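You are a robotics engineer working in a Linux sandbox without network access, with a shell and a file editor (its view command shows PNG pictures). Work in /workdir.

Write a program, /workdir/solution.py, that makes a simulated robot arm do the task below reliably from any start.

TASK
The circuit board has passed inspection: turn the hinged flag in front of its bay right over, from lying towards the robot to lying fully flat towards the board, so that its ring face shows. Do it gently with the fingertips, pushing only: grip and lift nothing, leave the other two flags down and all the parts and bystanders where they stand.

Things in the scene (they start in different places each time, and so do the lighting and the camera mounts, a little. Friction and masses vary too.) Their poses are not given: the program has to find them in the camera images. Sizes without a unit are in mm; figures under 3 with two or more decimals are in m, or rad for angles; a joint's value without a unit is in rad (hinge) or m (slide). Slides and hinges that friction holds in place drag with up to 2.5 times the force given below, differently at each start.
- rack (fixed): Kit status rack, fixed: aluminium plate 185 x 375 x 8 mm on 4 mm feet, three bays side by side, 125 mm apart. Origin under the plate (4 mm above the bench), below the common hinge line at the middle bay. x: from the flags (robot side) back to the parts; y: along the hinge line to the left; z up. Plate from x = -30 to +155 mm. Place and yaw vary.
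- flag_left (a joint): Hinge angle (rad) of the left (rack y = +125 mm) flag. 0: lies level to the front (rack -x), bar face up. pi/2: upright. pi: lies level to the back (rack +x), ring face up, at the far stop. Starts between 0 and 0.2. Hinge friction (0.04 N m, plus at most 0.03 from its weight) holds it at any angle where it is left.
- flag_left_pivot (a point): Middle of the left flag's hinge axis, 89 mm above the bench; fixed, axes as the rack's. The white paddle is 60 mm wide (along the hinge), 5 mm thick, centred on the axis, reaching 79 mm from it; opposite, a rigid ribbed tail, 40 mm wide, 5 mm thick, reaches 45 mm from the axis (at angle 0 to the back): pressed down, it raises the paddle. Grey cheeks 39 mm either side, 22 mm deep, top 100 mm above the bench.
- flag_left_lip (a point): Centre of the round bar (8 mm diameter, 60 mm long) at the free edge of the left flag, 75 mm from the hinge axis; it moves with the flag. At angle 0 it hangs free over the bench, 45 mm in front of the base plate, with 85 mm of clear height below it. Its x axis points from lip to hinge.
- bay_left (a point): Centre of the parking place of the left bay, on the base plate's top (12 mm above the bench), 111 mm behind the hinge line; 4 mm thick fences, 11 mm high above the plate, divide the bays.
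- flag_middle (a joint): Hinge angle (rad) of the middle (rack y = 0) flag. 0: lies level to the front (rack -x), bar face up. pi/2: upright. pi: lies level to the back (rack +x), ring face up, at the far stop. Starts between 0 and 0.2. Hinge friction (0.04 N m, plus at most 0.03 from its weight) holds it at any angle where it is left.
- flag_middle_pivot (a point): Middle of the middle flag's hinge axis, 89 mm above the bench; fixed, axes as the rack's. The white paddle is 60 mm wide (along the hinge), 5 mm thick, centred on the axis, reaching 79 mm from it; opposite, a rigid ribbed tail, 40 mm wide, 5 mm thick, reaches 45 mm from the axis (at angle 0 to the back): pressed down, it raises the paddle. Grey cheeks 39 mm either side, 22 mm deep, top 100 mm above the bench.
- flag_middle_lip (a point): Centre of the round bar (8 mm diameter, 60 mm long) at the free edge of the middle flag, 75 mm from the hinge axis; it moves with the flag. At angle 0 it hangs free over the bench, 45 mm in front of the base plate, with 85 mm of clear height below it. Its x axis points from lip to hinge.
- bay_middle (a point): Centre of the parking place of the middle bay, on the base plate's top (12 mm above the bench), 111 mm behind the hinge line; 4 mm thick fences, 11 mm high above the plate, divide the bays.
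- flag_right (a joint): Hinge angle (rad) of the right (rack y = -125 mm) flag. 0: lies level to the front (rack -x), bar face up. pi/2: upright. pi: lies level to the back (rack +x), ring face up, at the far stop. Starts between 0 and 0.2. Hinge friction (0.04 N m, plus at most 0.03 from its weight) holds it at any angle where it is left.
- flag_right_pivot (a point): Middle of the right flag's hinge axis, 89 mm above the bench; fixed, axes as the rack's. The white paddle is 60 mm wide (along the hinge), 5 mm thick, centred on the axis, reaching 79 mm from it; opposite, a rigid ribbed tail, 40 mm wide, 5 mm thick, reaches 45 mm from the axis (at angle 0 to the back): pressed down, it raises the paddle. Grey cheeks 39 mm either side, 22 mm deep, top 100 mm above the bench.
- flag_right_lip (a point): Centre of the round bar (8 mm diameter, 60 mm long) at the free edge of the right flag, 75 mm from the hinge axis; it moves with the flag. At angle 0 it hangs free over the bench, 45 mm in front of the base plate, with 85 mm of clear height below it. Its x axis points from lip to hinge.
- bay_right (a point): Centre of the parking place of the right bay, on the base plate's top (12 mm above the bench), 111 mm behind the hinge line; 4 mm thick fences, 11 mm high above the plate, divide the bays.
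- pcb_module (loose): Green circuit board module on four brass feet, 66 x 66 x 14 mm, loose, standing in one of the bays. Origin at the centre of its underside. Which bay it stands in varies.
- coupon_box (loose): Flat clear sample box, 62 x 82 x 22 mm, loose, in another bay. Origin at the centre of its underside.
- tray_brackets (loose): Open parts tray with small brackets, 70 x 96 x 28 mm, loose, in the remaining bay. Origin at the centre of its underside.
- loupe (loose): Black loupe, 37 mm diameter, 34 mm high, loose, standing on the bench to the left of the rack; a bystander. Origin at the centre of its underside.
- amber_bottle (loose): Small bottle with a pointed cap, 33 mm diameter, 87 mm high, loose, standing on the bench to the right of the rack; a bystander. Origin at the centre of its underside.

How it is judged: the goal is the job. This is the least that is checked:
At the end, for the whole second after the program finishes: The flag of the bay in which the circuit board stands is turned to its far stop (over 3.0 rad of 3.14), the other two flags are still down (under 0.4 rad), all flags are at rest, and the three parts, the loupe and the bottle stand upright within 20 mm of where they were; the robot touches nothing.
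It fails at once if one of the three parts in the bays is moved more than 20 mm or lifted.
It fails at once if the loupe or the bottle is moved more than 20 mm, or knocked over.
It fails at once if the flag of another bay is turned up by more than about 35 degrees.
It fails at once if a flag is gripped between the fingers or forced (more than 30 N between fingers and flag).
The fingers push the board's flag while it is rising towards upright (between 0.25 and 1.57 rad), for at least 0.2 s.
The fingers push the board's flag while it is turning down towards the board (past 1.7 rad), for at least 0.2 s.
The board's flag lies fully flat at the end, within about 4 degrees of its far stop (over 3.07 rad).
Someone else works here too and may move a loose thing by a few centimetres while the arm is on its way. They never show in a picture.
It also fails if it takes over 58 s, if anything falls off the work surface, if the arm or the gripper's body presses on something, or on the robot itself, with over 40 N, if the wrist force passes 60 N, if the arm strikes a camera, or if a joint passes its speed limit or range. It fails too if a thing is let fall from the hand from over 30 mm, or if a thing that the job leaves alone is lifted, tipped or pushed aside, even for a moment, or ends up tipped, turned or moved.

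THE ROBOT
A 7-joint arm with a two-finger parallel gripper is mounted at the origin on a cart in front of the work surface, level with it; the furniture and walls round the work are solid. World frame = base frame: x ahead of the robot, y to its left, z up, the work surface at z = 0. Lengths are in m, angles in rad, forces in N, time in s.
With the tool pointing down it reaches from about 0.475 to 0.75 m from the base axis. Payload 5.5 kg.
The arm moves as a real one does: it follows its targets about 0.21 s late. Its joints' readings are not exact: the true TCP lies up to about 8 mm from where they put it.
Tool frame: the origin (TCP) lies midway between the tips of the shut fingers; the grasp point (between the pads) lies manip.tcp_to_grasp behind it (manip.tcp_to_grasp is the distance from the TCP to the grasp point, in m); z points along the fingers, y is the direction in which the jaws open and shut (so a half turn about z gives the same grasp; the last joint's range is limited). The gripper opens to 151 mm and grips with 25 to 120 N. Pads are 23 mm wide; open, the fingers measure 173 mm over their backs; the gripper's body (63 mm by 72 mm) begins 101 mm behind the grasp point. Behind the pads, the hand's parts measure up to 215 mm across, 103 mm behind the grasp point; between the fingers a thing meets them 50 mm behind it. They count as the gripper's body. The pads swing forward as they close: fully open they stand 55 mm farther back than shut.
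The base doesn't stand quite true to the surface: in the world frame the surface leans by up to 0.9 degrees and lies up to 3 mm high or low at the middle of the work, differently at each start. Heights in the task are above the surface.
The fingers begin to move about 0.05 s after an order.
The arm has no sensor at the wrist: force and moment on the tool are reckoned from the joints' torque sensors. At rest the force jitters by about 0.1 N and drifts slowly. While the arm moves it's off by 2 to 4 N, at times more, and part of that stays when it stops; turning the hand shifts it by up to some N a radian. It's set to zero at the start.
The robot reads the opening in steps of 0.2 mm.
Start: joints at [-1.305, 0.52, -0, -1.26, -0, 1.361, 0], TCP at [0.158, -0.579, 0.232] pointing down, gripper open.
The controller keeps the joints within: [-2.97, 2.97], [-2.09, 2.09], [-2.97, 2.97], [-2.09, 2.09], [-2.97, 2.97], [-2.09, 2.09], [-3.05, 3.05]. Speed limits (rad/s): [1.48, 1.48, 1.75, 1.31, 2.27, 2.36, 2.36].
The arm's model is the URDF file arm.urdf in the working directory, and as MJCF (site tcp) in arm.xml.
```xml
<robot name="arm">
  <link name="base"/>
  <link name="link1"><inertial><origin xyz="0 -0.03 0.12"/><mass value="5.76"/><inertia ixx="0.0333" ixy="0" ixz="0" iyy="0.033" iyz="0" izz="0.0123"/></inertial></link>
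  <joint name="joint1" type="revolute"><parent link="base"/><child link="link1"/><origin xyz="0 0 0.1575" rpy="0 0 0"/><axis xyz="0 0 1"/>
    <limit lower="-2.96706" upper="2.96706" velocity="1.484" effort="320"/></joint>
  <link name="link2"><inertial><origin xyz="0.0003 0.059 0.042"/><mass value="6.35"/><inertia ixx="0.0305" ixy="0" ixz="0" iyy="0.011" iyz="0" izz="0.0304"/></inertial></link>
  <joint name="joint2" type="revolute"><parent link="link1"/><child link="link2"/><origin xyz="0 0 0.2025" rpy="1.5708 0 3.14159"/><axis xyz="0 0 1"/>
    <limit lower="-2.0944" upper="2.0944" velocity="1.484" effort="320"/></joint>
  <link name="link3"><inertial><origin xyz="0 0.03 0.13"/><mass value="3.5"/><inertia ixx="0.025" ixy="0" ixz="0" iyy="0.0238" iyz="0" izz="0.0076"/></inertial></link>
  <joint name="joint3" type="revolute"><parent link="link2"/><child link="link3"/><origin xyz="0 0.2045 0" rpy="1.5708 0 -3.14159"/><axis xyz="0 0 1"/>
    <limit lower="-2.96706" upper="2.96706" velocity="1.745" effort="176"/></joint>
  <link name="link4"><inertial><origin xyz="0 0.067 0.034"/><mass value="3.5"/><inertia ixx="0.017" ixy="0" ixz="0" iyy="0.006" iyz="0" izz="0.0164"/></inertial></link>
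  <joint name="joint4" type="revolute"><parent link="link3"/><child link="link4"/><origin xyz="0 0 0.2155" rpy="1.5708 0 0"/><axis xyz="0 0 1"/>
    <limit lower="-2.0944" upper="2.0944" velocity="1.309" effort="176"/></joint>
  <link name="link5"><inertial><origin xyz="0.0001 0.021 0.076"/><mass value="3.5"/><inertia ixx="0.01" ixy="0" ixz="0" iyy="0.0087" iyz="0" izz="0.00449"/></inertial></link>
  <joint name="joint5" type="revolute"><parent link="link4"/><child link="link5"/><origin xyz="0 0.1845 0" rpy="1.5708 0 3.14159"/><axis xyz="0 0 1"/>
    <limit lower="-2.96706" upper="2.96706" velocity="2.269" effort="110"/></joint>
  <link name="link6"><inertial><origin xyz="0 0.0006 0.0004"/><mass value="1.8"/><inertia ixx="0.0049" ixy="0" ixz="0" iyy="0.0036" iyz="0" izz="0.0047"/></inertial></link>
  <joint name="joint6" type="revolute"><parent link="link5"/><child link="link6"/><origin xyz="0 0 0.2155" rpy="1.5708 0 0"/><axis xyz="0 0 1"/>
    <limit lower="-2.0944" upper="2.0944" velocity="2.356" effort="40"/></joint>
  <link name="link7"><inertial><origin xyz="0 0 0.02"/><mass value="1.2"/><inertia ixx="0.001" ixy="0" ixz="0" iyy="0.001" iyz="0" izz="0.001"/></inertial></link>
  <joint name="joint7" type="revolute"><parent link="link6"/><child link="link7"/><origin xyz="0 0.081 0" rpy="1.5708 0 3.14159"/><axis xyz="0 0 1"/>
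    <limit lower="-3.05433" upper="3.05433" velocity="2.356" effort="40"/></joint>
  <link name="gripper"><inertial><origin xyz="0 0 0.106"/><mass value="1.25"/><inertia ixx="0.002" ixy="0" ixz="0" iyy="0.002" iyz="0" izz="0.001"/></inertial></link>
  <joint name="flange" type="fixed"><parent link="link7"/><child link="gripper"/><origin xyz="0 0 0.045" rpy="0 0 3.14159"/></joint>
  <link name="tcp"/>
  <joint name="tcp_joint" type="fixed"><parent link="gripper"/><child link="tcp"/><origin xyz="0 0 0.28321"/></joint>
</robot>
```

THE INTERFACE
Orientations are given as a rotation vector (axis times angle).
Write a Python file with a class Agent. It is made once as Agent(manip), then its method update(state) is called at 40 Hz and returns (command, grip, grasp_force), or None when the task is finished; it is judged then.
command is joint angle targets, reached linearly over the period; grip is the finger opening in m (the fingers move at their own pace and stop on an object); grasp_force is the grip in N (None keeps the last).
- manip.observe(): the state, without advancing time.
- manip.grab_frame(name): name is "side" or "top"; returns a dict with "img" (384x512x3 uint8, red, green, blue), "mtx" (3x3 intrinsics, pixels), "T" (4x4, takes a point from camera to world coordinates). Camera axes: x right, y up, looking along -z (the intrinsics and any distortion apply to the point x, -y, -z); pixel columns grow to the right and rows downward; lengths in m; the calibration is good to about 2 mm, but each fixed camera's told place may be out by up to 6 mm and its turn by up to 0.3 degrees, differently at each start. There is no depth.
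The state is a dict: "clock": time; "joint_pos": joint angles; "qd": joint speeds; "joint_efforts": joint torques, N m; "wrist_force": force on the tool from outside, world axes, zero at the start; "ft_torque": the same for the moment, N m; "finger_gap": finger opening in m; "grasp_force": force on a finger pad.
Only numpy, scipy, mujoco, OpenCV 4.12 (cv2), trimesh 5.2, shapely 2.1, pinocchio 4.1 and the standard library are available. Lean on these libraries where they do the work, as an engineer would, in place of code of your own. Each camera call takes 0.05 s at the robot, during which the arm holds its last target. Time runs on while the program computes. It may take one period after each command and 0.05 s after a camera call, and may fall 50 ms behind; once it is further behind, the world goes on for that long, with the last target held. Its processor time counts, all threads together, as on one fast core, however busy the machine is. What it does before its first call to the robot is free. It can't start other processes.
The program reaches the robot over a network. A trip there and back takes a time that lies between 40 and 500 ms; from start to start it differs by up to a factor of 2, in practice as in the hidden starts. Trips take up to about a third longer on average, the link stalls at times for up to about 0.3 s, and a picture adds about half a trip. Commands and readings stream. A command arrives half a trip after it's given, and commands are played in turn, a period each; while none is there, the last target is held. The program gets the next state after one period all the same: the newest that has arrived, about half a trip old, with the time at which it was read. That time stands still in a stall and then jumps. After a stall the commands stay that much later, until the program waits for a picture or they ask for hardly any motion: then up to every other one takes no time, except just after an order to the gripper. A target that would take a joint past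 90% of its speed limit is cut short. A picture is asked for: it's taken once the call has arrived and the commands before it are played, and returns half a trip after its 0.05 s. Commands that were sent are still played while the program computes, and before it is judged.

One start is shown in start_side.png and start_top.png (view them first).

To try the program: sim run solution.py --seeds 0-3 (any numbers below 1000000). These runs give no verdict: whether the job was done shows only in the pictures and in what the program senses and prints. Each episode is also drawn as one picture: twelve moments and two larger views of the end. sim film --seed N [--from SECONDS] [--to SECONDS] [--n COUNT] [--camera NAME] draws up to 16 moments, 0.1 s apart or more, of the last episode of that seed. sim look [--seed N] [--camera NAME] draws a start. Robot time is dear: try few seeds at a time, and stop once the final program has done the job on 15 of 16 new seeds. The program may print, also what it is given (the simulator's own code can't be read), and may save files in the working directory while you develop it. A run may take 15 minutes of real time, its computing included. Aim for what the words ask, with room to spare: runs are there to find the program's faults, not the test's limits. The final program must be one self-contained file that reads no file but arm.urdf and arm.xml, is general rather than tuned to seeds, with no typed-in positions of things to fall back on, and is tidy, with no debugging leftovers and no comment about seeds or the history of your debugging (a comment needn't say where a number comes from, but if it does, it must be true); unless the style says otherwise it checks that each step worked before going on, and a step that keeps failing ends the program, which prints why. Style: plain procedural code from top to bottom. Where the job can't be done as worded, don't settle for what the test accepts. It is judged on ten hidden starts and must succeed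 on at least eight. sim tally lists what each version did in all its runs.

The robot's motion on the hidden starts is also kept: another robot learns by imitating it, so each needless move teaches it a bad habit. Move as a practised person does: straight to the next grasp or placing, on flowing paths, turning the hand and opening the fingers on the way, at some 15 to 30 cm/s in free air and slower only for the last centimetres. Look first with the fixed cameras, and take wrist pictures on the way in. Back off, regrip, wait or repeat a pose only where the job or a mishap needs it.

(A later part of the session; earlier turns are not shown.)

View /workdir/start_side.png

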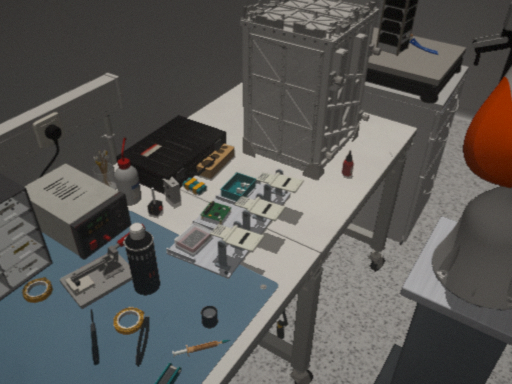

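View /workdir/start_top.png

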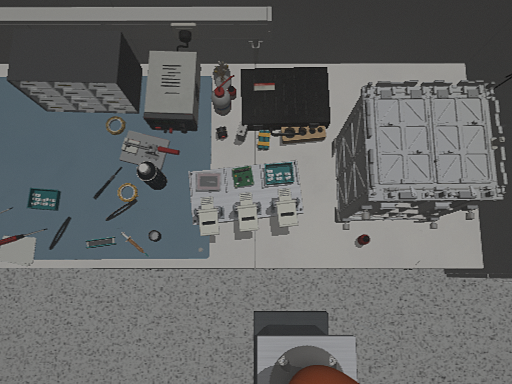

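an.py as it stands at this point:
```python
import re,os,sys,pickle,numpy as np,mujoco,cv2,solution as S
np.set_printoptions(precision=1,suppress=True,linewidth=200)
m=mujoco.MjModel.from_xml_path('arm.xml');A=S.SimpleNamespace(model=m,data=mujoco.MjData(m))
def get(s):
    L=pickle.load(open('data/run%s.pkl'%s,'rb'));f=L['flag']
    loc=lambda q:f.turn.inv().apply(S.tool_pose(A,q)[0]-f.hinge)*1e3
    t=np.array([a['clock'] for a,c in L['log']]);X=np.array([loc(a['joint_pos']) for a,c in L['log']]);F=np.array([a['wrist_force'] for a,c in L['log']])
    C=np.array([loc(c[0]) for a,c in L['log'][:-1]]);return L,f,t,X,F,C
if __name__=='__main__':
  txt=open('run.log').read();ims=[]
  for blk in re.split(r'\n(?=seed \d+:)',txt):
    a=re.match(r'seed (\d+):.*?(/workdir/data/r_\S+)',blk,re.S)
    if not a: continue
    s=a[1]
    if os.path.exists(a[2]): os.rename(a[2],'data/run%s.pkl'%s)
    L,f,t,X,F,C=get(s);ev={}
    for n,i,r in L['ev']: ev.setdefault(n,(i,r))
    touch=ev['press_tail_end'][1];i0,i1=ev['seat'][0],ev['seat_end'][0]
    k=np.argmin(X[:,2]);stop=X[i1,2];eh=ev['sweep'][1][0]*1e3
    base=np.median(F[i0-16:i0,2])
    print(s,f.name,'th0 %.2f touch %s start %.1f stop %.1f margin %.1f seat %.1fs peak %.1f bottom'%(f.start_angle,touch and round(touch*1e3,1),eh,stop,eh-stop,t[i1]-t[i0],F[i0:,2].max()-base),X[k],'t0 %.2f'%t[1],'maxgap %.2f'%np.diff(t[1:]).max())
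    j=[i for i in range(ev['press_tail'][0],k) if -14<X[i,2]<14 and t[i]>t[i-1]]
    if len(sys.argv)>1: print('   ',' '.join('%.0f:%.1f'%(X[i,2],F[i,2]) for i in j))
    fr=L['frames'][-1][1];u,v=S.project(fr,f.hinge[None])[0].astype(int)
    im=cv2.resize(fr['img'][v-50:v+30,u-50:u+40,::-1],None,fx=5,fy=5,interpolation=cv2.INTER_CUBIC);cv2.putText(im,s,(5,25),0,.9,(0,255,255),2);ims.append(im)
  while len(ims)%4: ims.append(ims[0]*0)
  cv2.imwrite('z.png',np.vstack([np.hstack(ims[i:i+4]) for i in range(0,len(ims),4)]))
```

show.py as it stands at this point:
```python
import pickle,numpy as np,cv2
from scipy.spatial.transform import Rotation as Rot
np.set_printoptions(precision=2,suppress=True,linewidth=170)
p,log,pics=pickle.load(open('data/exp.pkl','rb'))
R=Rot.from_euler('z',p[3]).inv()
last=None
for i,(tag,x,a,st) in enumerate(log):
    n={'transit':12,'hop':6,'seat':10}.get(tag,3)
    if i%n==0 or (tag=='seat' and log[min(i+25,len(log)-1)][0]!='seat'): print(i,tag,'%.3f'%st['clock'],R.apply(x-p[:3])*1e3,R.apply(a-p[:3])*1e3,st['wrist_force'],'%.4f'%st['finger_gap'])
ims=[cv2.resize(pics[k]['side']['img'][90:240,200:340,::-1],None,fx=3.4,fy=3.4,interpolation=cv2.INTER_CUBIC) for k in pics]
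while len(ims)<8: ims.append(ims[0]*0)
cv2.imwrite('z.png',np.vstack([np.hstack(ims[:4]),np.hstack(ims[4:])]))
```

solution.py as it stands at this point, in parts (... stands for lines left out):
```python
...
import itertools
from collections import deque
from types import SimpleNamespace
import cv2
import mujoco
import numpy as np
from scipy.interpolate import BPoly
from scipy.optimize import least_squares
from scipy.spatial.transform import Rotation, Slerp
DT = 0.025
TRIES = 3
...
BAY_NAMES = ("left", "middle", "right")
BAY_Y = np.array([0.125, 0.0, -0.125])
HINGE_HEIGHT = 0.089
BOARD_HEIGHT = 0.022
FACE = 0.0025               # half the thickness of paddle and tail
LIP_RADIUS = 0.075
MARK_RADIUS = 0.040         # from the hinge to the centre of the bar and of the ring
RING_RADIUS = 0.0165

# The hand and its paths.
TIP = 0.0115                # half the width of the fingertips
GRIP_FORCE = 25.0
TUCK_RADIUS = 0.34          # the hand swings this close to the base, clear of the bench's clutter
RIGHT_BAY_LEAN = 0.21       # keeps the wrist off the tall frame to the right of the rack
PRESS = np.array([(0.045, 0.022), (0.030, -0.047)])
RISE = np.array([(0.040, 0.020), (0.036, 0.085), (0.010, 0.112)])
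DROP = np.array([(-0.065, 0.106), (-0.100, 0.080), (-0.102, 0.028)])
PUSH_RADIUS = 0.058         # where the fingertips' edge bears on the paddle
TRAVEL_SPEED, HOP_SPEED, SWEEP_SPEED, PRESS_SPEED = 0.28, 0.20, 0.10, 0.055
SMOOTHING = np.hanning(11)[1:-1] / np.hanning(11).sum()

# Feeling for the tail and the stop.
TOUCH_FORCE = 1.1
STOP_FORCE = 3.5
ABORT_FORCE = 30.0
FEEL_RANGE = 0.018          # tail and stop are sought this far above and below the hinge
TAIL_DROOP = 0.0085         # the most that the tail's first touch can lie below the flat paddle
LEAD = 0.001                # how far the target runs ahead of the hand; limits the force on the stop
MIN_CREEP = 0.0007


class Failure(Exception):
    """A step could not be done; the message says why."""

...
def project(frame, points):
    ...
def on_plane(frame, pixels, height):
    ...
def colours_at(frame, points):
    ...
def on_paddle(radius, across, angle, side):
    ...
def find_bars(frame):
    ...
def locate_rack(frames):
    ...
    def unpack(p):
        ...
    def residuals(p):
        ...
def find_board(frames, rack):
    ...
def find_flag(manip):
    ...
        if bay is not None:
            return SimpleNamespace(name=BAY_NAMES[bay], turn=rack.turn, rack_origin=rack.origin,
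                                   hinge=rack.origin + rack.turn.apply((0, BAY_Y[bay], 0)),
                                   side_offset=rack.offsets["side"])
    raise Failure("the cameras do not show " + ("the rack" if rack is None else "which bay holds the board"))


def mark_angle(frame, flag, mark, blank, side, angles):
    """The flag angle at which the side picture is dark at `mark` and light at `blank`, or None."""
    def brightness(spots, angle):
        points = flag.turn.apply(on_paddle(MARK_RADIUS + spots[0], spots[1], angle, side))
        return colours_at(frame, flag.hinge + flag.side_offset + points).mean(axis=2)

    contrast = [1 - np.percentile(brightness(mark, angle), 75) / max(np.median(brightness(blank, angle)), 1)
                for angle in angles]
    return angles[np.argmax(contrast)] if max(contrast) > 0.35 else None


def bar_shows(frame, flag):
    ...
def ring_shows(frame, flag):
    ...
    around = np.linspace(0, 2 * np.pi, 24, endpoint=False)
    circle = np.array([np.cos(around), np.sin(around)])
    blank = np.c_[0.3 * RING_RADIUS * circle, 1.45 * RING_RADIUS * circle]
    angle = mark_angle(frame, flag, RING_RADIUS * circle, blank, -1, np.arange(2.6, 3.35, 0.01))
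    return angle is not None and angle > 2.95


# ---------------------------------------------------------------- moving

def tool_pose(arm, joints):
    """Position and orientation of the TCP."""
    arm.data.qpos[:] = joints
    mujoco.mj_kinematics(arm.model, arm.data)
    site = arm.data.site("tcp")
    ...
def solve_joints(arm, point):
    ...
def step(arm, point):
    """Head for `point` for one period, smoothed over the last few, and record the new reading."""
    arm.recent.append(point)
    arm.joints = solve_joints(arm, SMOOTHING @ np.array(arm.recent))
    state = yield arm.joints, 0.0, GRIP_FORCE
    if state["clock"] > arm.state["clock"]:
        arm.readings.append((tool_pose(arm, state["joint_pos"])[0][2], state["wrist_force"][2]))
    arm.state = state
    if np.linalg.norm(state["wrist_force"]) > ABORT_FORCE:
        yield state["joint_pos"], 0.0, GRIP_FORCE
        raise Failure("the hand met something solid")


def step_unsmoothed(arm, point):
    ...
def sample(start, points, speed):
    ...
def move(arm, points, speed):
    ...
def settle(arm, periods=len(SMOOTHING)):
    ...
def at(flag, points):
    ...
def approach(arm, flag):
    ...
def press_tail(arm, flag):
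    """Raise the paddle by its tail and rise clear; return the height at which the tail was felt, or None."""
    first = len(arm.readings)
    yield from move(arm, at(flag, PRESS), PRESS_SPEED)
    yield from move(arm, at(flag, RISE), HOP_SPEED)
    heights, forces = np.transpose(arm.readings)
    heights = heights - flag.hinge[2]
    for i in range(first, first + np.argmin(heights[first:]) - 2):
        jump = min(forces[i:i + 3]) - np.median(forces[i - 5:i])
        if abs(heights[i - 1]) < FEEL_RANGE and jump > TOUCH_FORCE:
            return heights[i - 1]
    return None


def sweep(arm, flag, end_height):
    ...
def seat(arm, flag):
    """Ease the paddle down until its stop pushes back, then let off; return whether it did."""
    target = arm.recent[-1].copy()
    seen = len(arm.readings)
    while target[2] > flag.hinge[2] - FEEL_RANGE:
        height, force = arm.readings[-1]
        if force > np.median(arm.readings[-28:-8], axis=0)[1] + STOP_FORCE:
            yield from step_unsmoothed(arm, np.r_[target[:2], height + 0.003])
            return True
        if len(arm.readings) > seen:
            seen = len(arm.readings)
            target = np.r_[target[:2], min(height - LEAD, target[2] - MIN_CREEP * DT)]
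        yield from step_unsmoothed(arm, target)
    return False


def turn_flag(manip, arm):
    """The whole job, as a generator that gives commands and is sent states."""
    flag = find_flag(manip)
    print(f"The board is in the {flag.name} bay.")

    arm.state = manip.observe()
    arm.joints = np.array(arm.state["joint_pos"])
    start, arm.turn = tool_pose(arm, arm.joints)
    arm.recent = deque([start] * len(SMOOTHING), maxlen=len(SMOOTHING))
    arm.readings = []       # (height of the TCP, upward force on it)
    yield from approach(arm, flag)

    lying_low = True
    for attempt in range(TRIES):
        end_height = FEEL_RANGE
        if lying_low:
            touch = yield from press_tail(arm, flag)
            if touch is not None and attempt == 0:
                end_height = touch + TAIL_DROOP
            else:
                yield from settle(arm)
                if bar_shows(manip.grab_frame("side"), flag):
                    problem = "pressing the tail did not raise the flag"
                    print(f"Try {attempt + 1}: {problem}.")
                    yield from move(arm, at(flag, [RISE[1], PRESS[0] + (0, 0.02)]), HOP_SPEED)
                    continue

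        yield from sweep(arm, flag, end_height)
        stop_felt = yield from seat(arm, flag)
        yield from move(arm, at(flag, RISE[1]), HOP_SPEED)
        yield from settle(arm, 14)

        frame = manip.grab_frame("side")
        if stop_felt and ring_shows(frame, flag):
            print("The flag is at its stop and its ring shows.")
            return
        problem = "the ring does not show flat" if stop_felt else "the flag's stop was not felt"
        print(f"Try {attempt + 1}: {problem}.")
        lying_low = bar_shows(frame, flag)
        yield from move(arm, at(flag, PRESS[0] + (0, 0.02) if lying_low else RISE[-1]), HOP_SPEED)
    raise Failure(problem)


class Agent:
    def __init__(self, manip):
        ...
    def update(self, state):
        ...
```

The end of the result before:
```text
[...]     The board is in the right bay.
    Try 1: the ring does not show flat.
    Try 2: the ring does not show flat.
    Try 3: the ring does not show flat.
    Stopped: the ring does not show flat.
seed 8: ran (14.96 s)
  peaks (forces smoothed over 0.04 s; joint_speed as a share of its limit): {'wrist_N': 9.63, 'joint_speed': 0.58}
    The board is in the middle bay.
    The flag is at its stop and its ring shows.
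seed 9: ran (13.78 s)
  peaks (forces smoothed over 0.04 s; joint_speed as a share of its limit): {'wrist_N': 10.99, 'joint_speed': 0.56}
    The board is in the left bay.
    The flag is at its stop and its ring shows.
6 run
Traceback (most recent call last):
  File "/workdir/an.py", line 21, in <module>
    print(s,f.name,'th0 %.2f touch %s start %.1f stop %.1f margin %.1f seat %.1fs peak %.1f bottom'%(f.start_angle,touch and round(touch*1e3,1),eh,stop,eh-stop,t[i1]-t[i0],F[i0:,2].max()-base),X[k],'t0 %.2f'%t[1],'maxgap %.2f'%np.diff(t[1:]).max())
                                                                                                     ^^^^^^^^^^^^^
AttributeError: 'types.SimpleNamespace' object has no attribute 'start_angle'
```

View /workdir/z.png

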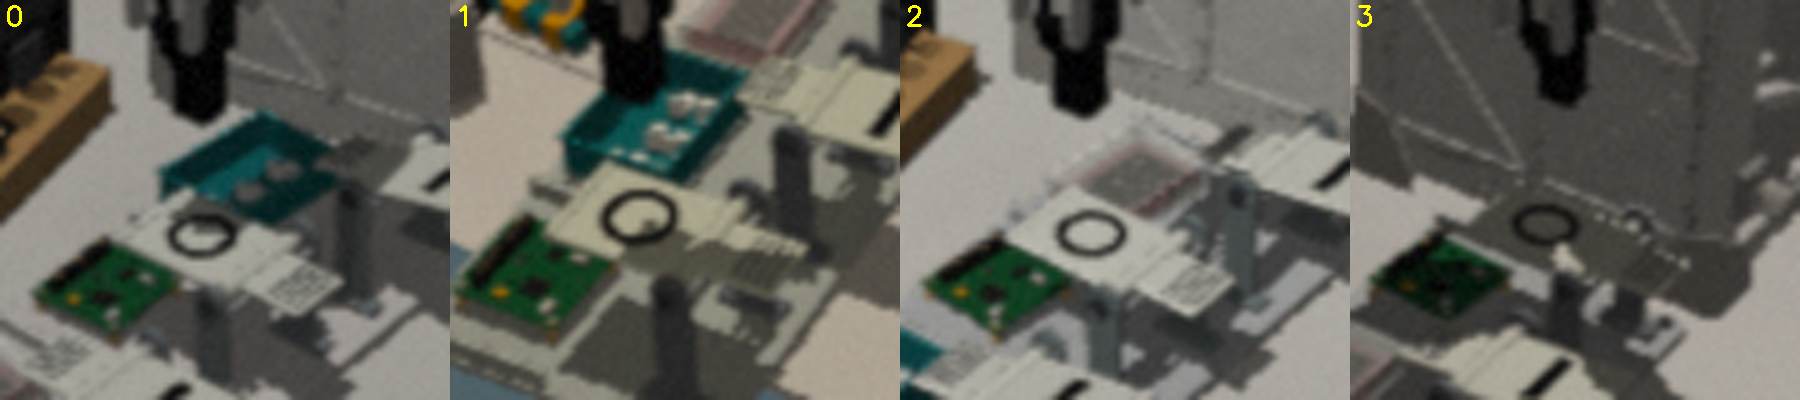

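```bash
cd /workdir; sed -i "s/'th0 %.2f touch/'touch/; s/%(f.start_angle,touch/%(touch/" an.py; python3 an.py v; mv data/r_1799217741268_1478.pkl data/run11.pkl; python3 - <<'E'
from an import *
L=get(11)[0];print(L['ev'],len(L['frames']))
ims=[]
for s in (0,1,2,3,4,5,6,7,8,9,11):
    L,f,*_=get(s);fr=L['frames'][-1][1]
    r,a=np.mgrid[-.01:.09:.0004,-.04:.04:.0004].reshape(2,-1)
    uv=S.project(fr,f.hinge+f.side_offset+f.turn.apply(S.on_paddle(r,a,np.pi,-1))).astype(np.float32).reshape(250,200,2)
    im=cv2.remap(fr['img'],uv,None,cv2.INTER_CUBIC)[...,::-1].copy();cv2.circle(im,(100,125),41,(0,0,255));ims.append(im)
ims.append(im*0)
cv2.imwrite('z2.png',np.vstack([np.hstack(ims[:6]),np.hstack(ims[6:])]))
E
```

View /workdir/z.png

View /workdir/z2.png

```text
4 left touch -0.5 start 8.0 stop 1.4 margin 6.5 seat 3.0s peak 10.3 bottom [ 31.6   0.  -39.5] t0 0.30 maxgap 0.23
    13:-0.1 12:0.7 10:1.0 9:0.5 7:0.4 7:0.3 5:0.3 4:0.6 3:0.7 1:0.9 -1:0.8 -2:4.8 -3:4.7 -4:4.4 -6:4.0 -7:3.9 -8:3.8 -10:3.9 -11:4.1 -12:4.9 -14:5.3
5 middle touch None start 18.0 stop -1.1 margin 19.1 seat 7.0s peak 10.2 bottom [ 31.4  -0.  -39.6] t0 0.51 maxgap 0.30
    14:0.7 12:0.8 11:1.2 10:1.3 8:1.6 7:1.4 6:1.4 4:1.2 3:0.6 2:0.8 0:0.8 -1:0.5 -2:0.5 -4:2.4 -4:1.5 -6:1.5 -7:1.7 -9:1.5 -10:1.1 -11:1.3 -12:1.2
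6 middle touch -0.1 start 8.4 stop -0.1 margin 8.5 seat 3.9s peak 13.1 bottom [ 31.6   0.  -39.5] t0 0.34 maxgap 0.24
    13:-0.2 12:0.2 11:0.2 9:-0.0 8:0.4 7:-0.1 5:-0.0 3:0.0 3:-0.1 2:-0.3 -0:-0.3 -2:3.4 -3:3.4 -4:3.4 -6:3.2 -6:3.3 -8:3.3 -9:3.0 -10:3.4 -12:3.2 -14:3.8
7 right touch -1.9 start 6.6 stop 1.5 margin 5.1 seat 2.7s peak 12.7 bottom [ 31.5  -0.  -39.6] t0 0.34 maxgap 0.26
    13:1.4 12:1.1 10:1.3 9:1.3 7:1.3 6:1.1 5:0.9 4:1.3 3:1.3 2:1.5 1:1.5 -2:1.7 -3:3.6 -4:4.2 -6:3.5 -7:2.9 -8:3.2 -9:3.0 -11:2.7 -12:3.4 -14:3.3
8 middle touch -3.2 start 5.3 stop -1.4 margin 6.7 seat 3.2s peak 11.3 bottom [ 31.6   0.  -39.5] t0 0.31 maxgap 0.23
    14:0.7 12:0.8 11:0.9 10:0.9 9:0.7 7:0.9 5:0.8 4:0.6 3:1.1 1:1.0 0:0.4 -1:0.3 -2:0.4 -3:0.2 -5:4.5 -6:5.0 -7:5.2 -9:5.1 -10:4.6 -10:4.5 -12:4.5 -14:4.6
9 left touch -6.3 start 2.2 stop -1.0 margin 3.2 seat 1.7s peak 11.2 bottom [ 31.5   0.  -39.6] t0 0.37 maxgap 0.07
    13:-0.4 12:0.0 11:-0.3 10:-0.6 9:-0.4 7:-0.4 5:-0.3 4:-0.6 3:-0.4 1:-0.2 -0:-0.4 -1:-0.5 -2:-0.6 -4:-1.0 -5:-0.6 -6:-0.9 -8:2.2 -10:2.0 -11:2.1 -13:2.3
[('approach', 0, ()), ('approach_end', 143, None), ('press_tail', 143, ()), ('press_tail_end', 273, np.float64(-0.01697235772638847)), ('sweep', 273, (np.float64(-0.00847235772638847),)), ('sweep_end', 403, None), ('press_tail', 445, ()), ('press_tail_end', 546, None), ('sweep', 555, (0.018,)), ('sweep_end', 672, None), ('seat', 672, ()), ('seat_end', 943, True)] 5
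```

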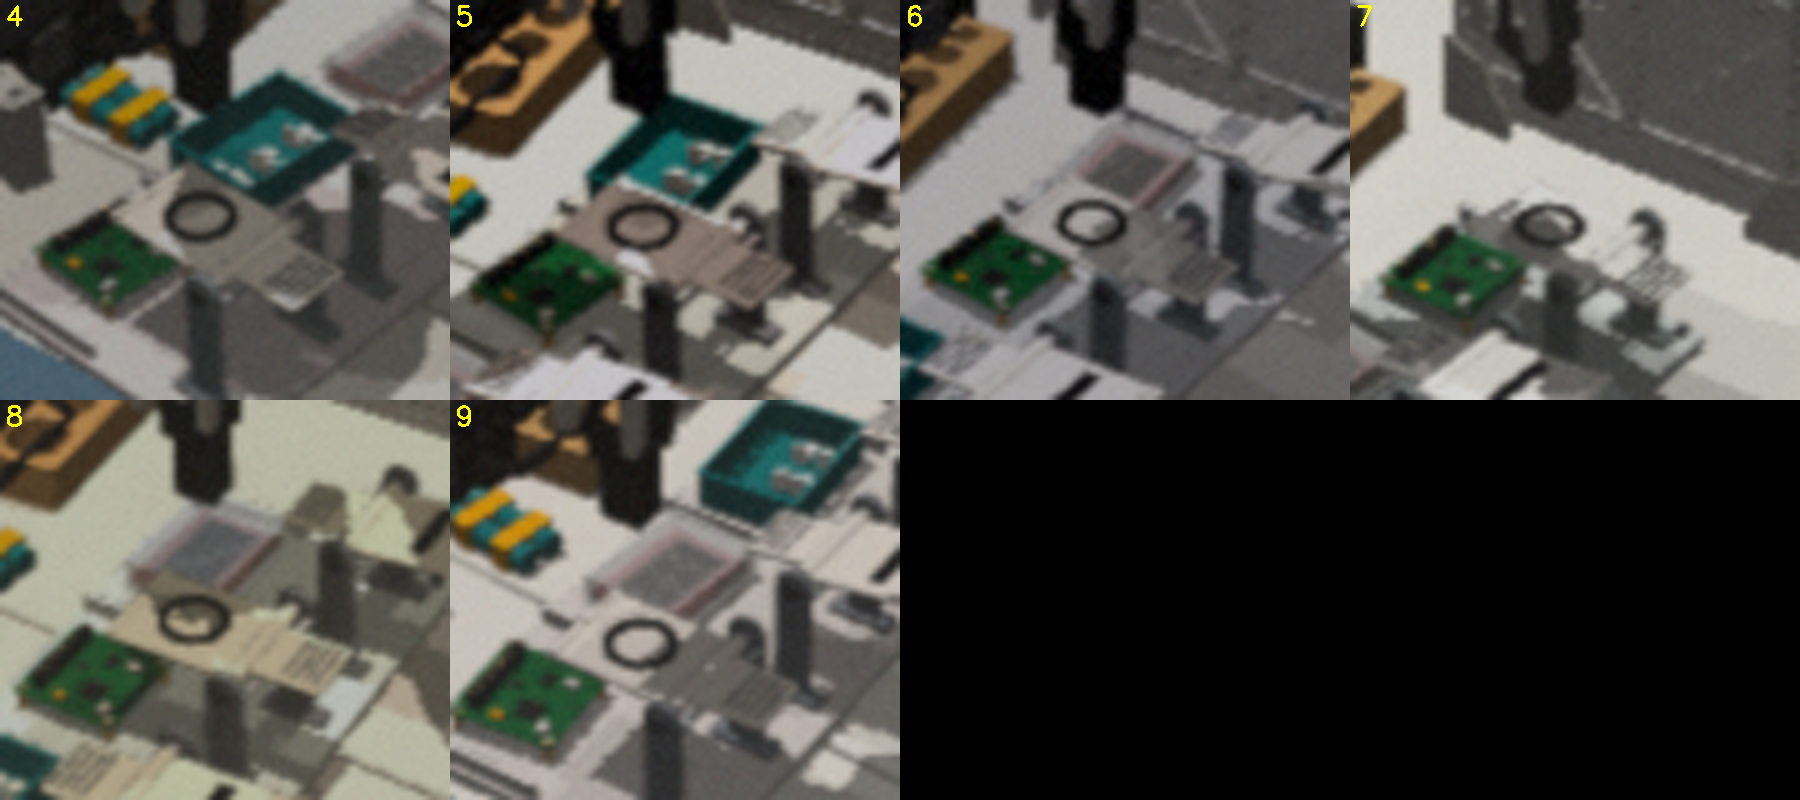

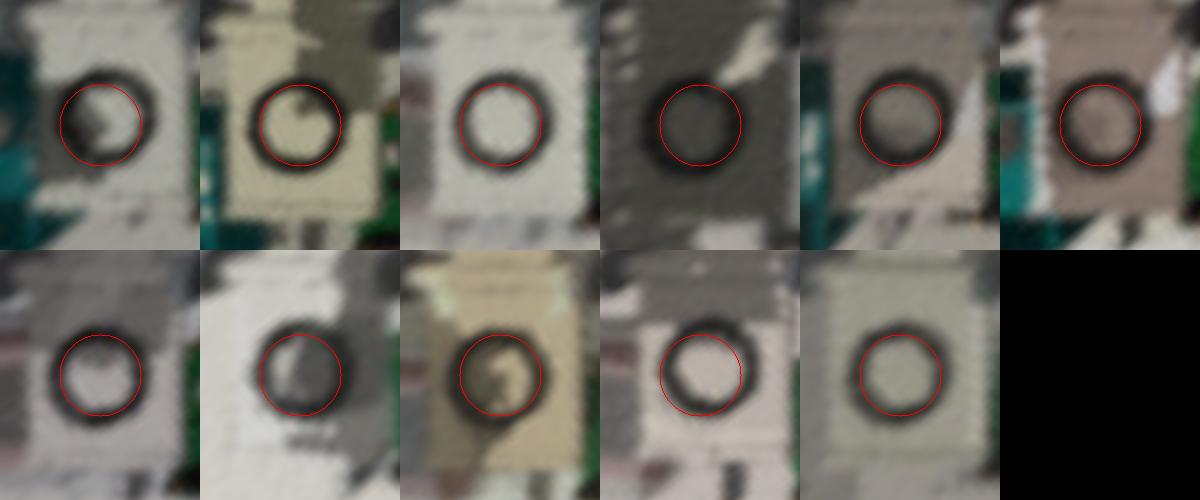

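```bash
cd /workdir; python3 - <<'E'
from an import *
np.set_printoptions(precision=2)
for s in (5,2,7,3,0):
    L,f,t,X,F,C=get(s);ev={}
    for n,i,r in L['ev']: ev.setdefault(n,i)
    k=np.argmin(X[:,2]);j=[i for i in range(ev['press_tail'],k) if -16<X[i,2]<20 and t[i]>t[i-1]]
    T=[]
    for i in j:
        st=L['log'][i][0];S.tool_pose(A,st['joint_pos']);mujoco.mj_comPos(m,A.data);J=np.zeros((6,7));mujoco.mj_jacSite(m,A.data,J[:3],J[3:],0)
        T.append(J.T@np.r_[st['wrist_force'],st['ft_torque']])
    T=np.array(T);print(s,'lever',J[2])
    np.set_printoptions(precision=1)
    print(' z ',X[j,2]);print(' Fz',F[j,2]-F[j[0],2])
    for a in (1,3): print(' j',a+1,(T[:,a]-T[0,a])/J[2,a])
    np.set_printoptions(precision=2)
E
```

```text
5 lever [ 0.   -0.64 -0.    0.36 -0.   -0.   -0.  ]
 z  [ 19.3  18.3  17.   15.6  13.8  12.4  11.1   9.7   8.4   7.    5.7   4.4   3.5   2.1   0.4  -1.   -2.3  -3.6  -4.4  -5.7  -7.5  -8.8  -9.7 -11.  -12.3 -14.1 -15. ]
 Fz [ 0.  -0.5 -0.4 -0.4 -0.4 -0.4  0.   0.2  0.5  0.3  0.2  0.  -0.5 -0.3 -0.3 -0.7 -0.6  1.2  0.4  0.4  0.5  0.4 -0.   0.2  0.1  0.3  0.1]
 j 2 [-0.  -0.1 -0.1 -0.   0.1 -0.1  0.4  0.4  0.6  0.4  0.7  0.5 -0.   0.5  0.4  0.2  0.3  3.7  3.5  3.1  3.3  3.2  3.1  3.1  2.7  1.6  0.8]
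 j 4 [0.  0.6 0.3 0.6 1.1 0.3 1.1 0.9 0.7 0.7 1.7 1.3 1.  1.9 1.8 1.9 2.1 7.9 9.  7.7 8.  8.2 8.7 8.1 7.4 3.8 2. ]
2 lever [ 0.   -0.61 -0.    0.35 -0.   -0.   -0.  ]
 z  [ 18.8  17.4  17.   16.1  13.8  12.9   3.7   3.    2.1   1.1   0.6  -0.7  -1.4  -2.2  -2.5  -3.1  -4.8  -5.9  -6.2  -8.1  -9.3 -10.1 -11.3 -12.6 -14.3 -15.1]
 Fz [ 0.   0.1  0.3  0.4  0.3  0.3 -1.2 -0.9 -1.2 -1.2 -0.9 -0.3 -0.3 -0.7 -0.6 -0.7 -0.1  1.7  1.5  1.5  1.2  1.5  1.1  1.1  1.5  1.2]
 j 2 [-0.   0.2  0.3  0.4  0.4  0.5 -1.1 -0.9 -1.2 -1.3 -0.8 -0.3 -0.2 -0.5 -0.4 -0.5 -0.   3.1  3.   3.4  3.5  3.8  3.4  3.1  2.6  1.9]
 j 4 [ 0.   0.4  0.2  0.2  0.8  1.  -1.  -0.9 -1.5 -1.4 -0.8 -0.5 -0.  -0.3 -0.1 -0.4 -0.3  5.3  5.4  6.   7.   7.   6.8  5.7  3.7  2.1]
7 lever [ 0.   -0.6  -0.05  0.32 -0.07  0.03  0.  ]
 z  [ 19.8  18.3  17.   15.6  14.2  12.9  11.5  10.2   8.8   7.5   6.1   4.8   4.4   3.    2.1   0.8  -1.9  -3.2  -4.5  -6.2  -7.5  -7.9  -9.2 -10.6 -11.9 -13.7 -15. ]
 Fz [0.  0.3 0.5 0.3 0.6 1.2 0.8 1.  1.1 1.  0.8 0.7 1.  1.  1.2 1.2 1.4 3.3 4.  3.2 2.6 3.  2.8 2.4 3.1 3.  3. ]
 j 2 [-0.   0.2  0.7  0.3  0.4  0.8  0.6  1.1  1.   0.8  0.8  0.6  0.9  0.8  1.   1.1  1.2  3.2  5.2  4.5  4.1  4.3  3.9  3.1  3.3  2.   1.5]
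 j 4 [ 0.  -0.1  1.   0.3 -0.3 -0.1  0.2  1.2  0.6  0.2  0.9  0.4  0.6  0.2  0.4  0.7  0.6  2.7  7.4  6.6  6.5  6.6  5.6  4.1  3.4 -0.1 -1.7]
3 lever [ 0.   -0.58 -0.05  0.33 -0.07  0.02  0.  ]
 z  [ 19.3  17.9  16.5  15.1  14.2  12.9  11.5  10.2   8.4   7.    5.7   4.8   3.5   2.1   0.4  -1.   -2.3  -3.6  -4.9  -6.3  -7.6  -8.9  -9.7 -10.6 -12.8 -13.7 -15.9]
 Fz [ 0.   0.2 -0.   0.2  0.3  0.4  0.2  0.6  0.6  1.2  0.7  0.7  0.4  0.9  0.8  0.6  0.4  0.5  0.6  0.5  2.3  2.6  2.9  3.   2.9  2.9  2.6]
 j 2 [-0.   0.  -0.4 -0.5 -0.1 -0.4 -0.6 -0.3 -0.2  0.4 -0.1 -0.3 -0.4  0.1  0.3 -0.1 -0.2 -0.2 -0.3 -0.3  2.6  3.1  4.   3.6  3.4  3.   1.7]
 j 4 [ 0.  -0.3 -1.3 -2.2 -1.5 -2.5 -2.7 -2.5 -2.4 -1.8 -2.5 -2.8 -2.5 -2.1 -1.2 -2.2 -1.7 -1.9 -2.5 -2.1  2.6  3.7  5.6  4.1  3.9  2.8 -0.3]
0 lever [ 0.   -0.62  0.    0.35  0.    0.   -0.  ]
 z  [ 17.9  17.   15.6  14.2  12.9  11.1   9.7   8.4   7.    5.7   4.4   3.    1.7   1.3  -0.1  -1.9  -3.2  -4.5  -5.8  -7.5  -8.8 -10.1 -11.5 -12.8 -14.1 -15. ]
 Fz [ 0.   0.  -0.2 -0.5 -0.4 -0.5 -0.4 -0.6 -0.6 -0.9 -0.8 -0.9 -0.5 -0.3 -0.5 -0.3 -0.5  0.   3.7  3.3  3.7  3.7  3.7  3.2  3.2  3.8]
 j 2 [-0.   0.  -0.2 -0.7 -0.6 -0.7 -0.5 -0.7 -0.7 -1.2 -1.2 -1.4 -0.7 -0.5 -0.6 -0.7 -0.9 -0.6  3.3  2.8  3.2  2.7  2.   1.9  1.6  2.5]
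 j 4 [ 0.  -0.  -0.4 -0.9 -0.8 -1.1 -0.8 -0.7 -0.5 -1.8 -1.6 -2.1 -1.1 -0.9 -0.7 -1.3 -1.7 -1.8  2.4  1.9  2.5  1.2 -0.5  0.  -0.8  0.6]
```

```bash
cd /workdir; python3 - <<'E'
s=open('solution.py').read()
def rep(a,b):
    global s
    assert s.count(a)==1,a
    s=s.replace(a,b)
rep("RING_RADIUS = 0.0165","RING_RADIUS = 0.018")
a=s.index("def mark_angle");b=s.index("# ---------------------------------------------------------------- moving")
s=s[:a]+'''def mark_angle(frame, flag, line, normals, side, angles):
    """The flag angle at which the side picture shows a dark `line` on the paddle, or None.

    Each spot of the line is compared with its own two neighbours, so shadows matter little.
    """
    def brightness(spots, angle):
        points = flag.turn.apply(on_paddle(MARK_RADIUS + spots[0], spots[1], angle, side))
        return colours_at(frame, flag.hinge + flag.side_offset + points).mean(axis=2) + 1

    def contrast(angle):
        beside = np.minimum(brightness(line + 0.009 * normals, angle), brightness(line - 0.009 * normals, angle))
        return np.median(1 - brightness(line, angle) / beside)

    best = max(angles, key=contrast)
    return best if contrast(best) > 0.25 else None


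def bar_shows(frame, flag):
    """Whether the flag still lies low, bar face up."""
    bar = np.array([np.zeros(9), np.linspace(-0.015, 0.015, 9)])
    return mark_angle(frame, flag, bar, np.array([[1], [0]]), 1, np.arange(0, 0.55, 0.02)) is not None


def ring_shows(frame, flag):
    """Whether the flag lies towards the board, ring face up."""
    around = np.linspace(0, 2 * np.pi, 24, endpoint=False)
    circle = np.array([np.cos(around), np.sin(around)])
    angle = mark_angle(frame, flag, RING_RADIUS * circle, circle, -1, np.arange(2.6, 3.35, 0.02))
    return angle is not None and angle > 2.95


'''+s[b:]
rep("TOUCH_FORCE = 1.1","TOUCH_FORCE = 1.7\nTOUCH_DIRECTION = (0.45, 0.0, 0.9)      # the tail pushes up and, by friction, away from the hinge")
rep('''TAIL_DROOP = 0.0085         # the most that the tail's first touch can lie below the flat paddle
''','''TAIL_DROOP = 0.008          # how far the tail's first touch may lie below the flat paddle
EASE_FROM = (0.004, 0.012)  # lowest and highest start of the easing down, above the hinge
''')
rep('''        arm.readings.append((tool_pose(arm, state["joint_pos"])[0][2], state["wrist_force"][2]))
''','''        arm.heights.append(tool_pose(arm, state["joint_pos"])[0][2])
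        arm.forces.append(np.array(state["wrist_force"]))
''')
rep("first = len(arm.readings)","first = len(arm.heights)")
rep('''    heights, forces = np.transpose(arm.readings)
    heights = heights - flag.hinge[2]
''','''    heights = np.array(arm.heights) - flag.hinge[2]
    forces = np.array(arm.forces) @ flag.turn.apply(TOUCH_DIRECTION)
''')
rep('''    seen = len(arm.readings)
    while''','''    seen = len(arm.heights)
    while''')
rep('''        height, force = arm.readings[-1]
        if force > np.median(arm.readings[-28:-8], axis=0)[1] + STOP_FORCE:
''','''        height = arm.heights[-1]
        if (arm.forces[-1] - np.median(arm.forces[-28:-8], axis=0))[2] > STOP_FORCE:
''')
rep('''        if len(arm.readings) > seen:
            seen = len(arm.readings)
''','''        if len(arm.heights) > seen:
            seen = len(arm.heights)
''')
rep("    arm.readings = []       # (height of the TCP, upward force on it)\n","    arm.heights, arm.forces = [], []\n")
rep("end_height = FEEL_RANGE","end_height = EASE_FROM[1]")
rep("end_height = touch + TAIL_DROOP","end_height = np.clip(touch + TAIL_DROOP, *EASE_FROM)")
open('solution.py','w').write(s)
E
python3 - <<'E'
from an import *
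import inspect
src=inspect.getsource(S.mark_angle).replace("return best if contrast(best) > 0.25 else None","print('  %.2f@%.2f'%(contrast(best),best),end='');return best if contrast(best) > 0.25 else None")
exec(src,S.__dict__)
for s in (0,1,2,3,4,5,6,7,8,9,11):
    L,f,t,X,F,C=get(s);ev={}
    for n,i,r in L['ev']: ev.setdefault(n,i)
    k=np.argmin(X[:ev['sweep'],2]);j=[i for i in range(ev['press_tail']-10,k) if t[i]>t[i-1]]
    h=X[j,2];fo=F[j]@f.turn.apply(S.TOUCH_DIRECTION)
    J=np.array([min(fo[i:i+3])-np.median(fo[i-5:i]) if abs(h[i-1])<18 else 0 for i in range(5,len(j)-2)]);i=np.argmax(J>1.7)
    print(s,'touch %.1f step %.1f noise %.1f'%(h[i+4],J.max(),J[:i-1].max() if i>1 else 0),end=' | ')
    a,b=L['frames'][1][1],L['frames'][-1][1]
    print(S.ring_shows(b,f),S.bar_shows(b,f),S.ring_shows(a,f),S.bar_shows(a,f))
p,log,pics=pickle.load(open('data/exp.pkl','rb'));f=get(0)[1]
for k in pics: print(k,S.ring_shows(pics[k]['side'],f),S.bar_shows(pics[k]['side'],f))
L,f,*_=get(5);print('raised',S.bar_shows(L['frames'][2][1],f))
L,f,*_=get(11);print('raised',S.bar_shows(L['frames'][3][1],f),'low',S.bar_shows(L['frames'][2][1],f))
E
```

```text
0 touch -4.5 step 3.2 noise 0.4 |   0.56@3.22  -0.01@0.12  0.03@3.20  0.76@0.14True False False True
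1 touch -3.6 step 3.4 noise 0.0 |   0.58@3.08  0.02@0.04  0.06@2.88  0.86@0.16True False False True
2 touch -4.8 step 2.3 noise 0.5 |   0.54@3.16  0.01@0.10  -0.01@3.00  0.83@0.04True False False True
3 touch -6.3 step 2.7 noise 0.2 |   0.48@3.12  0.10@0.54  -0.00@2.92  0.76@0.14True False False True
4 touch -0.5 step 4.3 noise 0.7 |   0.52@3.22  0.02@0.10  -0.01@2.88  0.74@0.06True False False True
5 touch -2.3 step 1.8 noise 0.6 |   0.59@3.18  0.03@0.40  0.00@3.12  0.84@0.00True False False True
6 touch -0.1 step 4.7 noise 0.0 |   0.56@3.12  0.01@0.22  0.02@3.00  0.82@0.04True False False True
7 touch -1.9 step 2.0 noise 0.3 |   0.37@3.18  0.04@0.14  -0.00@2.66  0.69@0.08True False False True
8 touch -3.2 step 5.2 noise 0.4 |   0.40@3.14  0.04@0.26  0.01@3.06  0.72@0.12True False False True
9 touch -6.3 step 2.6 noise 0.0 |   0.53@3.24  0.02@0.10  0.01@3.10  0.75@0.12True False False True
11 touch 86.0 step 0.0 noise 0.0 |   0.48@3.14  -0.01@0.06  -0.00@2.82  0.64@0.16True False False True
  0.03@3.20  0.76@0.14start False True
  -0.06@3.14  0.77@0.14above False True
  -0.28@2.60  0.02@0.06pressed False False
  0.11@3.18  -0.01@0.44front False False
  0.47@2.96  -0.03@0.06near True False
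  0.28@3.28  0.01@0.10seated True False
  0.52@3.24  -0.01@0.30end True False
  0.17@0.50raised False
  -0.09@0.36  0.64@0.16raised False low True
```

```bash
cd /workdir; sed -i 's/TOUCH_FORCE = 1.7/TOUCH_FORCE = 1.3/; s/contrast(best) > 0.25/contrast(best) > 0.23/' solution.py; cat solution.py tail.txt > dev.py
cat dev.py - > fault.py <<'E'
_pt=press_tail;_se=seat;_n=[0,0]
def press_tail(arm,flag):
    _n[0]+=1
    if _n[0]==1:   # first press misses the tail
        flag=SimpleNamespace(**vars(flag));flag.hinge=flag.hinge+(0,0,.06)
    return (yield from _pt(arm,flag))
def seat(arm,flag):
    _n[1]+=1
    if _n[1]==1: return False   # first seating gives up
    return (yield from _se(arm,flag))
E
sim run fault.py --seeds 10; sed -n '18,58p;225,400p' solution.py
```

```text
seed 10: ran (26.62 s)
  peaks (forces smoothed over 0.04 s; joint_speed as a share of its limit): {'wrist_N': 10.98, 'joint_speed': 0.55}
  printed:
    The board is in the middle bay.
    Try 1: pressing the tail did not raise the flag.
    Try 2: the flag's stop was not felt.
    The flag is at its stop and its ring shows.
    /workdir/data/r_1799217949668_1702.pkl
seed 10 drawn, picture: /workdir/pics/film_29_10.png
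1 run

DT = 0.025
TRIES = 3

# The rack and its flags.
BAY_NAMES = ("left", "middle", "right")
BAY_Y = np.array([0.125, 0.0, -0.125])
HINGE_HEIGHT = 0.089
BOARD_HEIGHT = 0.022
FACE = 0.0025               # half the thickness of paddle and tail
LIP_RADIUS = 0.075
MARK_RADIUS = 0.040         # from the hinge to the centre of the bar and of the ring
RING_RADIUS = 0.018

# The hand and its paths.
TIP = 0.0115                # half the width of the fingertips
GRIP_FORCE = 25.0
TUCK_RADIUS = 0.34          # the hand swings this close to the base, clear of the bench's clutter
RIGHT_BAY_LEAN = 0.21       # keeps the wrist off the tall frame to the right of the rack
PRESS = np.array([(0.045, 0.022), (0.030, -0.047)])
RISE = np.array([(0.040, 0.020), (0.036, 0.085), (0.010, 0.112)])
DROP = np.array([(-0.065, 0.106), (-0.100, 0.080), (-0.102, 0.028)])
PUSH_RADIUS = 0.058         # where the fingertips' edge bears on the paddle
TRAVEL_SPEED, HOP_SPEED, SWEEP_SPEED, PRESS_SPEED = 0.28, 0.20, 0.10, 0.055
SMOOTHING = np.hanning(11)[1:-1] / np.hanning(11).sum()

# Feeling for the tail and the stop.
TOUCH_FORCE = 1.3
TOUCH_DIRECTION = (0.45, 0.0, 0.9)      # the tail pushes up and, by friction, away from the hinge
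STOP_FORCE = 3.5
ABORT_FORCE = 30.0
FEEL_RANGE = 0.018          # tail and stop are sought this far above and below the hinge
TAIL_DROOP = 0.008          # how far the tail's first touch may lie below the flat paddle
EASE_FROM = (0.004, 0.012)  # lowest and highest start of the easing down, above the hinge
LEAD = 0.001                # how far the target runs ahead of the hand; limits the force on the stop
MIN_CREEP = 0.0007


class Failure(Exception):
    """A step could not be done; the message says why."""

        error = np.r_[point - position, (arm.turn * turn.inv()).as_rotvec()]
        joints[free] += np.linalg.solve(jacobian[:, free], error)
    if np.linalg.norm(error) > 1e-3 or np.any(np.abs(joints) > arm.model.jnt_range[:, 1] - 0.01):
        raise Failure(f"the arm cannot reach {point.round(3)}")
    return joints


def step(arm, point):
    """Head for `point` for one period, smoothed over the last few, and record the new reading."""
    arm.recent.append(point)
    arm.joints = solve_joints(arm, SMOOTHING @ np.array(arm.recent))
    state = yield arm.joints, 0.0, GRIP_FORCE
    if state["clock"] > arm.state["clock"]:
        arm.heights.append(tool_pose(arm, state["joint_pos"])[0][2])
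        arm.forces.append(np.array(state["wrist_force"]))
    arm.state = state
    if np.linalg.norm(state["wrist_force"]) > ABORT_FORCE:
        yield state["joint_pos"], 0.0, GRIP_FORCE
        raise Failure("the hand met something solid")


def step_unsmoothed(arm, point):
    """Command `point` at once."""
    arm.recent.extend([point] * len(SMOOTHING))
    yield from step(arm, point)


def sample(start, points, speed):
    """One point a period along a polyline; `speed` is one number or one for each leg."""
    points = np.vstack([start, points])
    times = np.r_[0, np.cumsum(np.linalg.norm(np.diff(points, axis=0), axis=1) / speed)]
    ticks = np.linspace(0, times[-1], int(np.ceil(times[-1] / DT)) + 1)[1:]
    return np.column_stack([np.interp(ticks, times, axis) for axis in points.T])


def move(arm, points, speed):
    """Run through `points`; the next move blends into this one."""
    for point in sample(arm.recent[-1], points, speed):
        yield from step(arm, point)


def settle(arm, periods=len(SMOOTHING)):
    """Let the last move run out."""
    for _ in range(periods):
        yield from step(arm, arm.recent[-1])


def at(flag, points):
    """World points for (x, z) points in the flag's plane."""
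    x, z = np.atleast_2d(points).T
    return flag.hinge + flag.turn.apply(np.c_[x, np.zeros_like(x), z])


# ---------------------------------------------------------------- the steps of the job

def approach(arm, flag):
    """Swing round to the rack and come down over the tail, turning and shutting the hand on the way."""
    start = arm.recent[-1]
    tuck = np.r_[TUCK_RADIUS * flag.rack_origin[:2] / np.linalg.norm(flag.rack_origin[:2]), start[2] + 0.04]
    above, end = at(flag, [PRESS[0] + (0.015, 0.11), PRESS[0]])
    controls = np.array([start, (start + 3 * tuck) / 4, tuck, above, end])
    curve = BPoly(controls[:, None], [0, 1])(np.linspace(0, 1, 120))
    along = np.cumsum(np.linalg.norm(np.diff(curve, axis=0), axis=1))
    speeds = np.minimum.reduce([np.full_like(along, TRAVEL_SPEED), np.sqrt(1.2 * along),
                                PRESS_SPEED + 2.5 * (along[-1] - along)])
    path = sample(start, curve[1:], speeds)

    lean = RIGHT_BAY_LEAN if flag.name == "right" else 0.0
    pushing = flag.turn * Rotation.from_euler("x", np.pi - lean)
    turns = Slerp([0, 1], Rotation.concatenate([arm.turn, pushing]))
    progress = np.minimum(np.linspace(0, 1.4, len(path)), 1)
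    for point, turn in zip(path, turns((1 - np.cos(np.pi * progress)) / 2)):
        arm.turn = turn
        yield from step(arm, point)
    if arm.state["finger_gap"] > 0.003:
        raise Failure("the fingers did not shut")


def press_tail(arm, flag):
    """Raise the paddle by its tail and rise clear; return the height at which the tail was felt, or None."""
    first = len(arm.heights)
    yield from move(arm, at(flag, PRESS), PRESS_SPEED)
    yield from move(arm, at(flag, RISE), HOP_SPEED)
    heights = np.array(arm.heights) - flag.hinge[2]
    forces = np.array(arm.forces) @ flag.turn.apply(TOUCH_DIRECTION)
    for i in range(first, first + np.argmin(heights[first:]) - 2):
        jump = min(forces[i:i + 3]) - np.median(forces[i - 5:i])
        if abs(heights[i - 1]) < FEEL_RANGE and jump > TOUCH_FORCE:
            return heights[i - 1]
    return None


def sweep(arm, flag, end_height):
    """Come down in front of the raised paddle and push it over the top, to just short of its stop."""
    rising = np.linspace(0.55, np.pi / 2, 10)
    falling = np.linspace(0.15, np.pi / 2, 16)
    # The fingers' flat side carries the lip up; past upright their edge bears on the paddle.
    up = np.c_[-TIP - 0.004 - LIP_RADIUS * np.cos(rising), PUSH_RADIUS + LIP_RADIUS * (np.sin(rising) - 1)]
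    down = np.c_[PUSH_RADIUS * np.sin(falling) - TIP, end_height + (PUSH_RADIUS - end_height) * np.cos(falling)]
    yield from move(arm, at(flag, DROP), HOP_SPEED)
    yield from move(arm, at(flag, np.r_[up, down]), SWEEP_SPEED)
    yield from settle(arm)


def seat(arm, flag):
    """Ease the paddle down until its stop pushes back, then let off; return whether it did."""
    target = arm.recent[-1].copy()
    seen = len(arm.heights)
    while target[2] > flag.hinge[2] - FEEL_RANGE:
        height = arm.heights[-1]
        if (arm.forces[-1] - np.median(arm.forces[-28:-8], axis=0))[2] > STOP_FORCE:
            yield from step_unsmoothed(arm, np.r_[target[:2], height + 0.003])
            return True
        if len(arm.heights) > seen:
            seen = len(arm.heights)
            target = np.r_[target[:2], min(height - LEAD, target[2] - MIN_CREEP * DT)]
        yield from step_unsmoothed(arm, target)
    return False


def turn_flag(manip, arm):
    """The whole job, as a generator that gives commands and is sent states."""
    flag = find_flag(manip)
    print(f"The board is in the {flag.name} bay.")

    arm.state = manip.observe()
    arm.joints = np.array(arm.state["joint_pos"])
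    start, arm.turn = tool_pose(arm, arm.joints)
    arm.recent = deque([start] * len(SMOOTHING), maxlen=len(SMOOTHING))
    arm.heights, arm.forces = [], []
    yield from approach(arm, flag)

    lying_low = True
    for attempt in range(TRIES):
        end_height = EASE_FROM[1]
        if lying_low:
            touch = yield from press_tail(arm, flag)
            if touch is not None and attempt == 0:
                end_height = np.clip(touch + TAIL_DROOP, *EASE_FROM)
            else:
                yield from settle(arm)
                if bar_shows(manip.grab_frame("side"), flag):
                    problem = "pressing the tail did not raise the flag"
                    print(f"Try {attempt + 1}: {problem}.")
                    yield from move(arm, at(flag, [RISE[1], PRESS[0] + (0, 0.02)]), HOP_SPEED)
                    continue

        yield from sweep(arm, flag, end_height)
        stop_felt = yield from seat(arm, flag)
        yield from move(arm, at(flag, RISE[1]), HOP_SPEED)
        yield from settle(arm, 14)

        frame = manip.grab_frame("side")
        if stop_felt and ring_shows(frame, flag):
            print("The flag is at its stop and its ring shows.")
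            return
        problem = "the ring does not show flat" if stop_felt else "the flag's stop was not felt"
        print(f"Try {attempt + 1}: {problem}.")
        lying_low = bar_shows(frame, flag)
        yield from move(arm, at(flag, PRESS[0] + (0, 0.02) if lying_low else RISE[-1]), HOP_SPEED)
    raise Failure(problem)


class Agent:
    def __init__(self, manip):
        model = mujoco.MjModel.from_xml_path("arm.xml")
        self.job = turn_flag(manip, SimpleNamespace(model=model, data=mujoco.MjData(model)))
        self.started = False

    def update(self, state):
        try:
            command = self.job.send(state if self.started else None)
        except StopIteration:
            return None
        except Failure as failure:
            print(f"Stopped: {failure}.")
```

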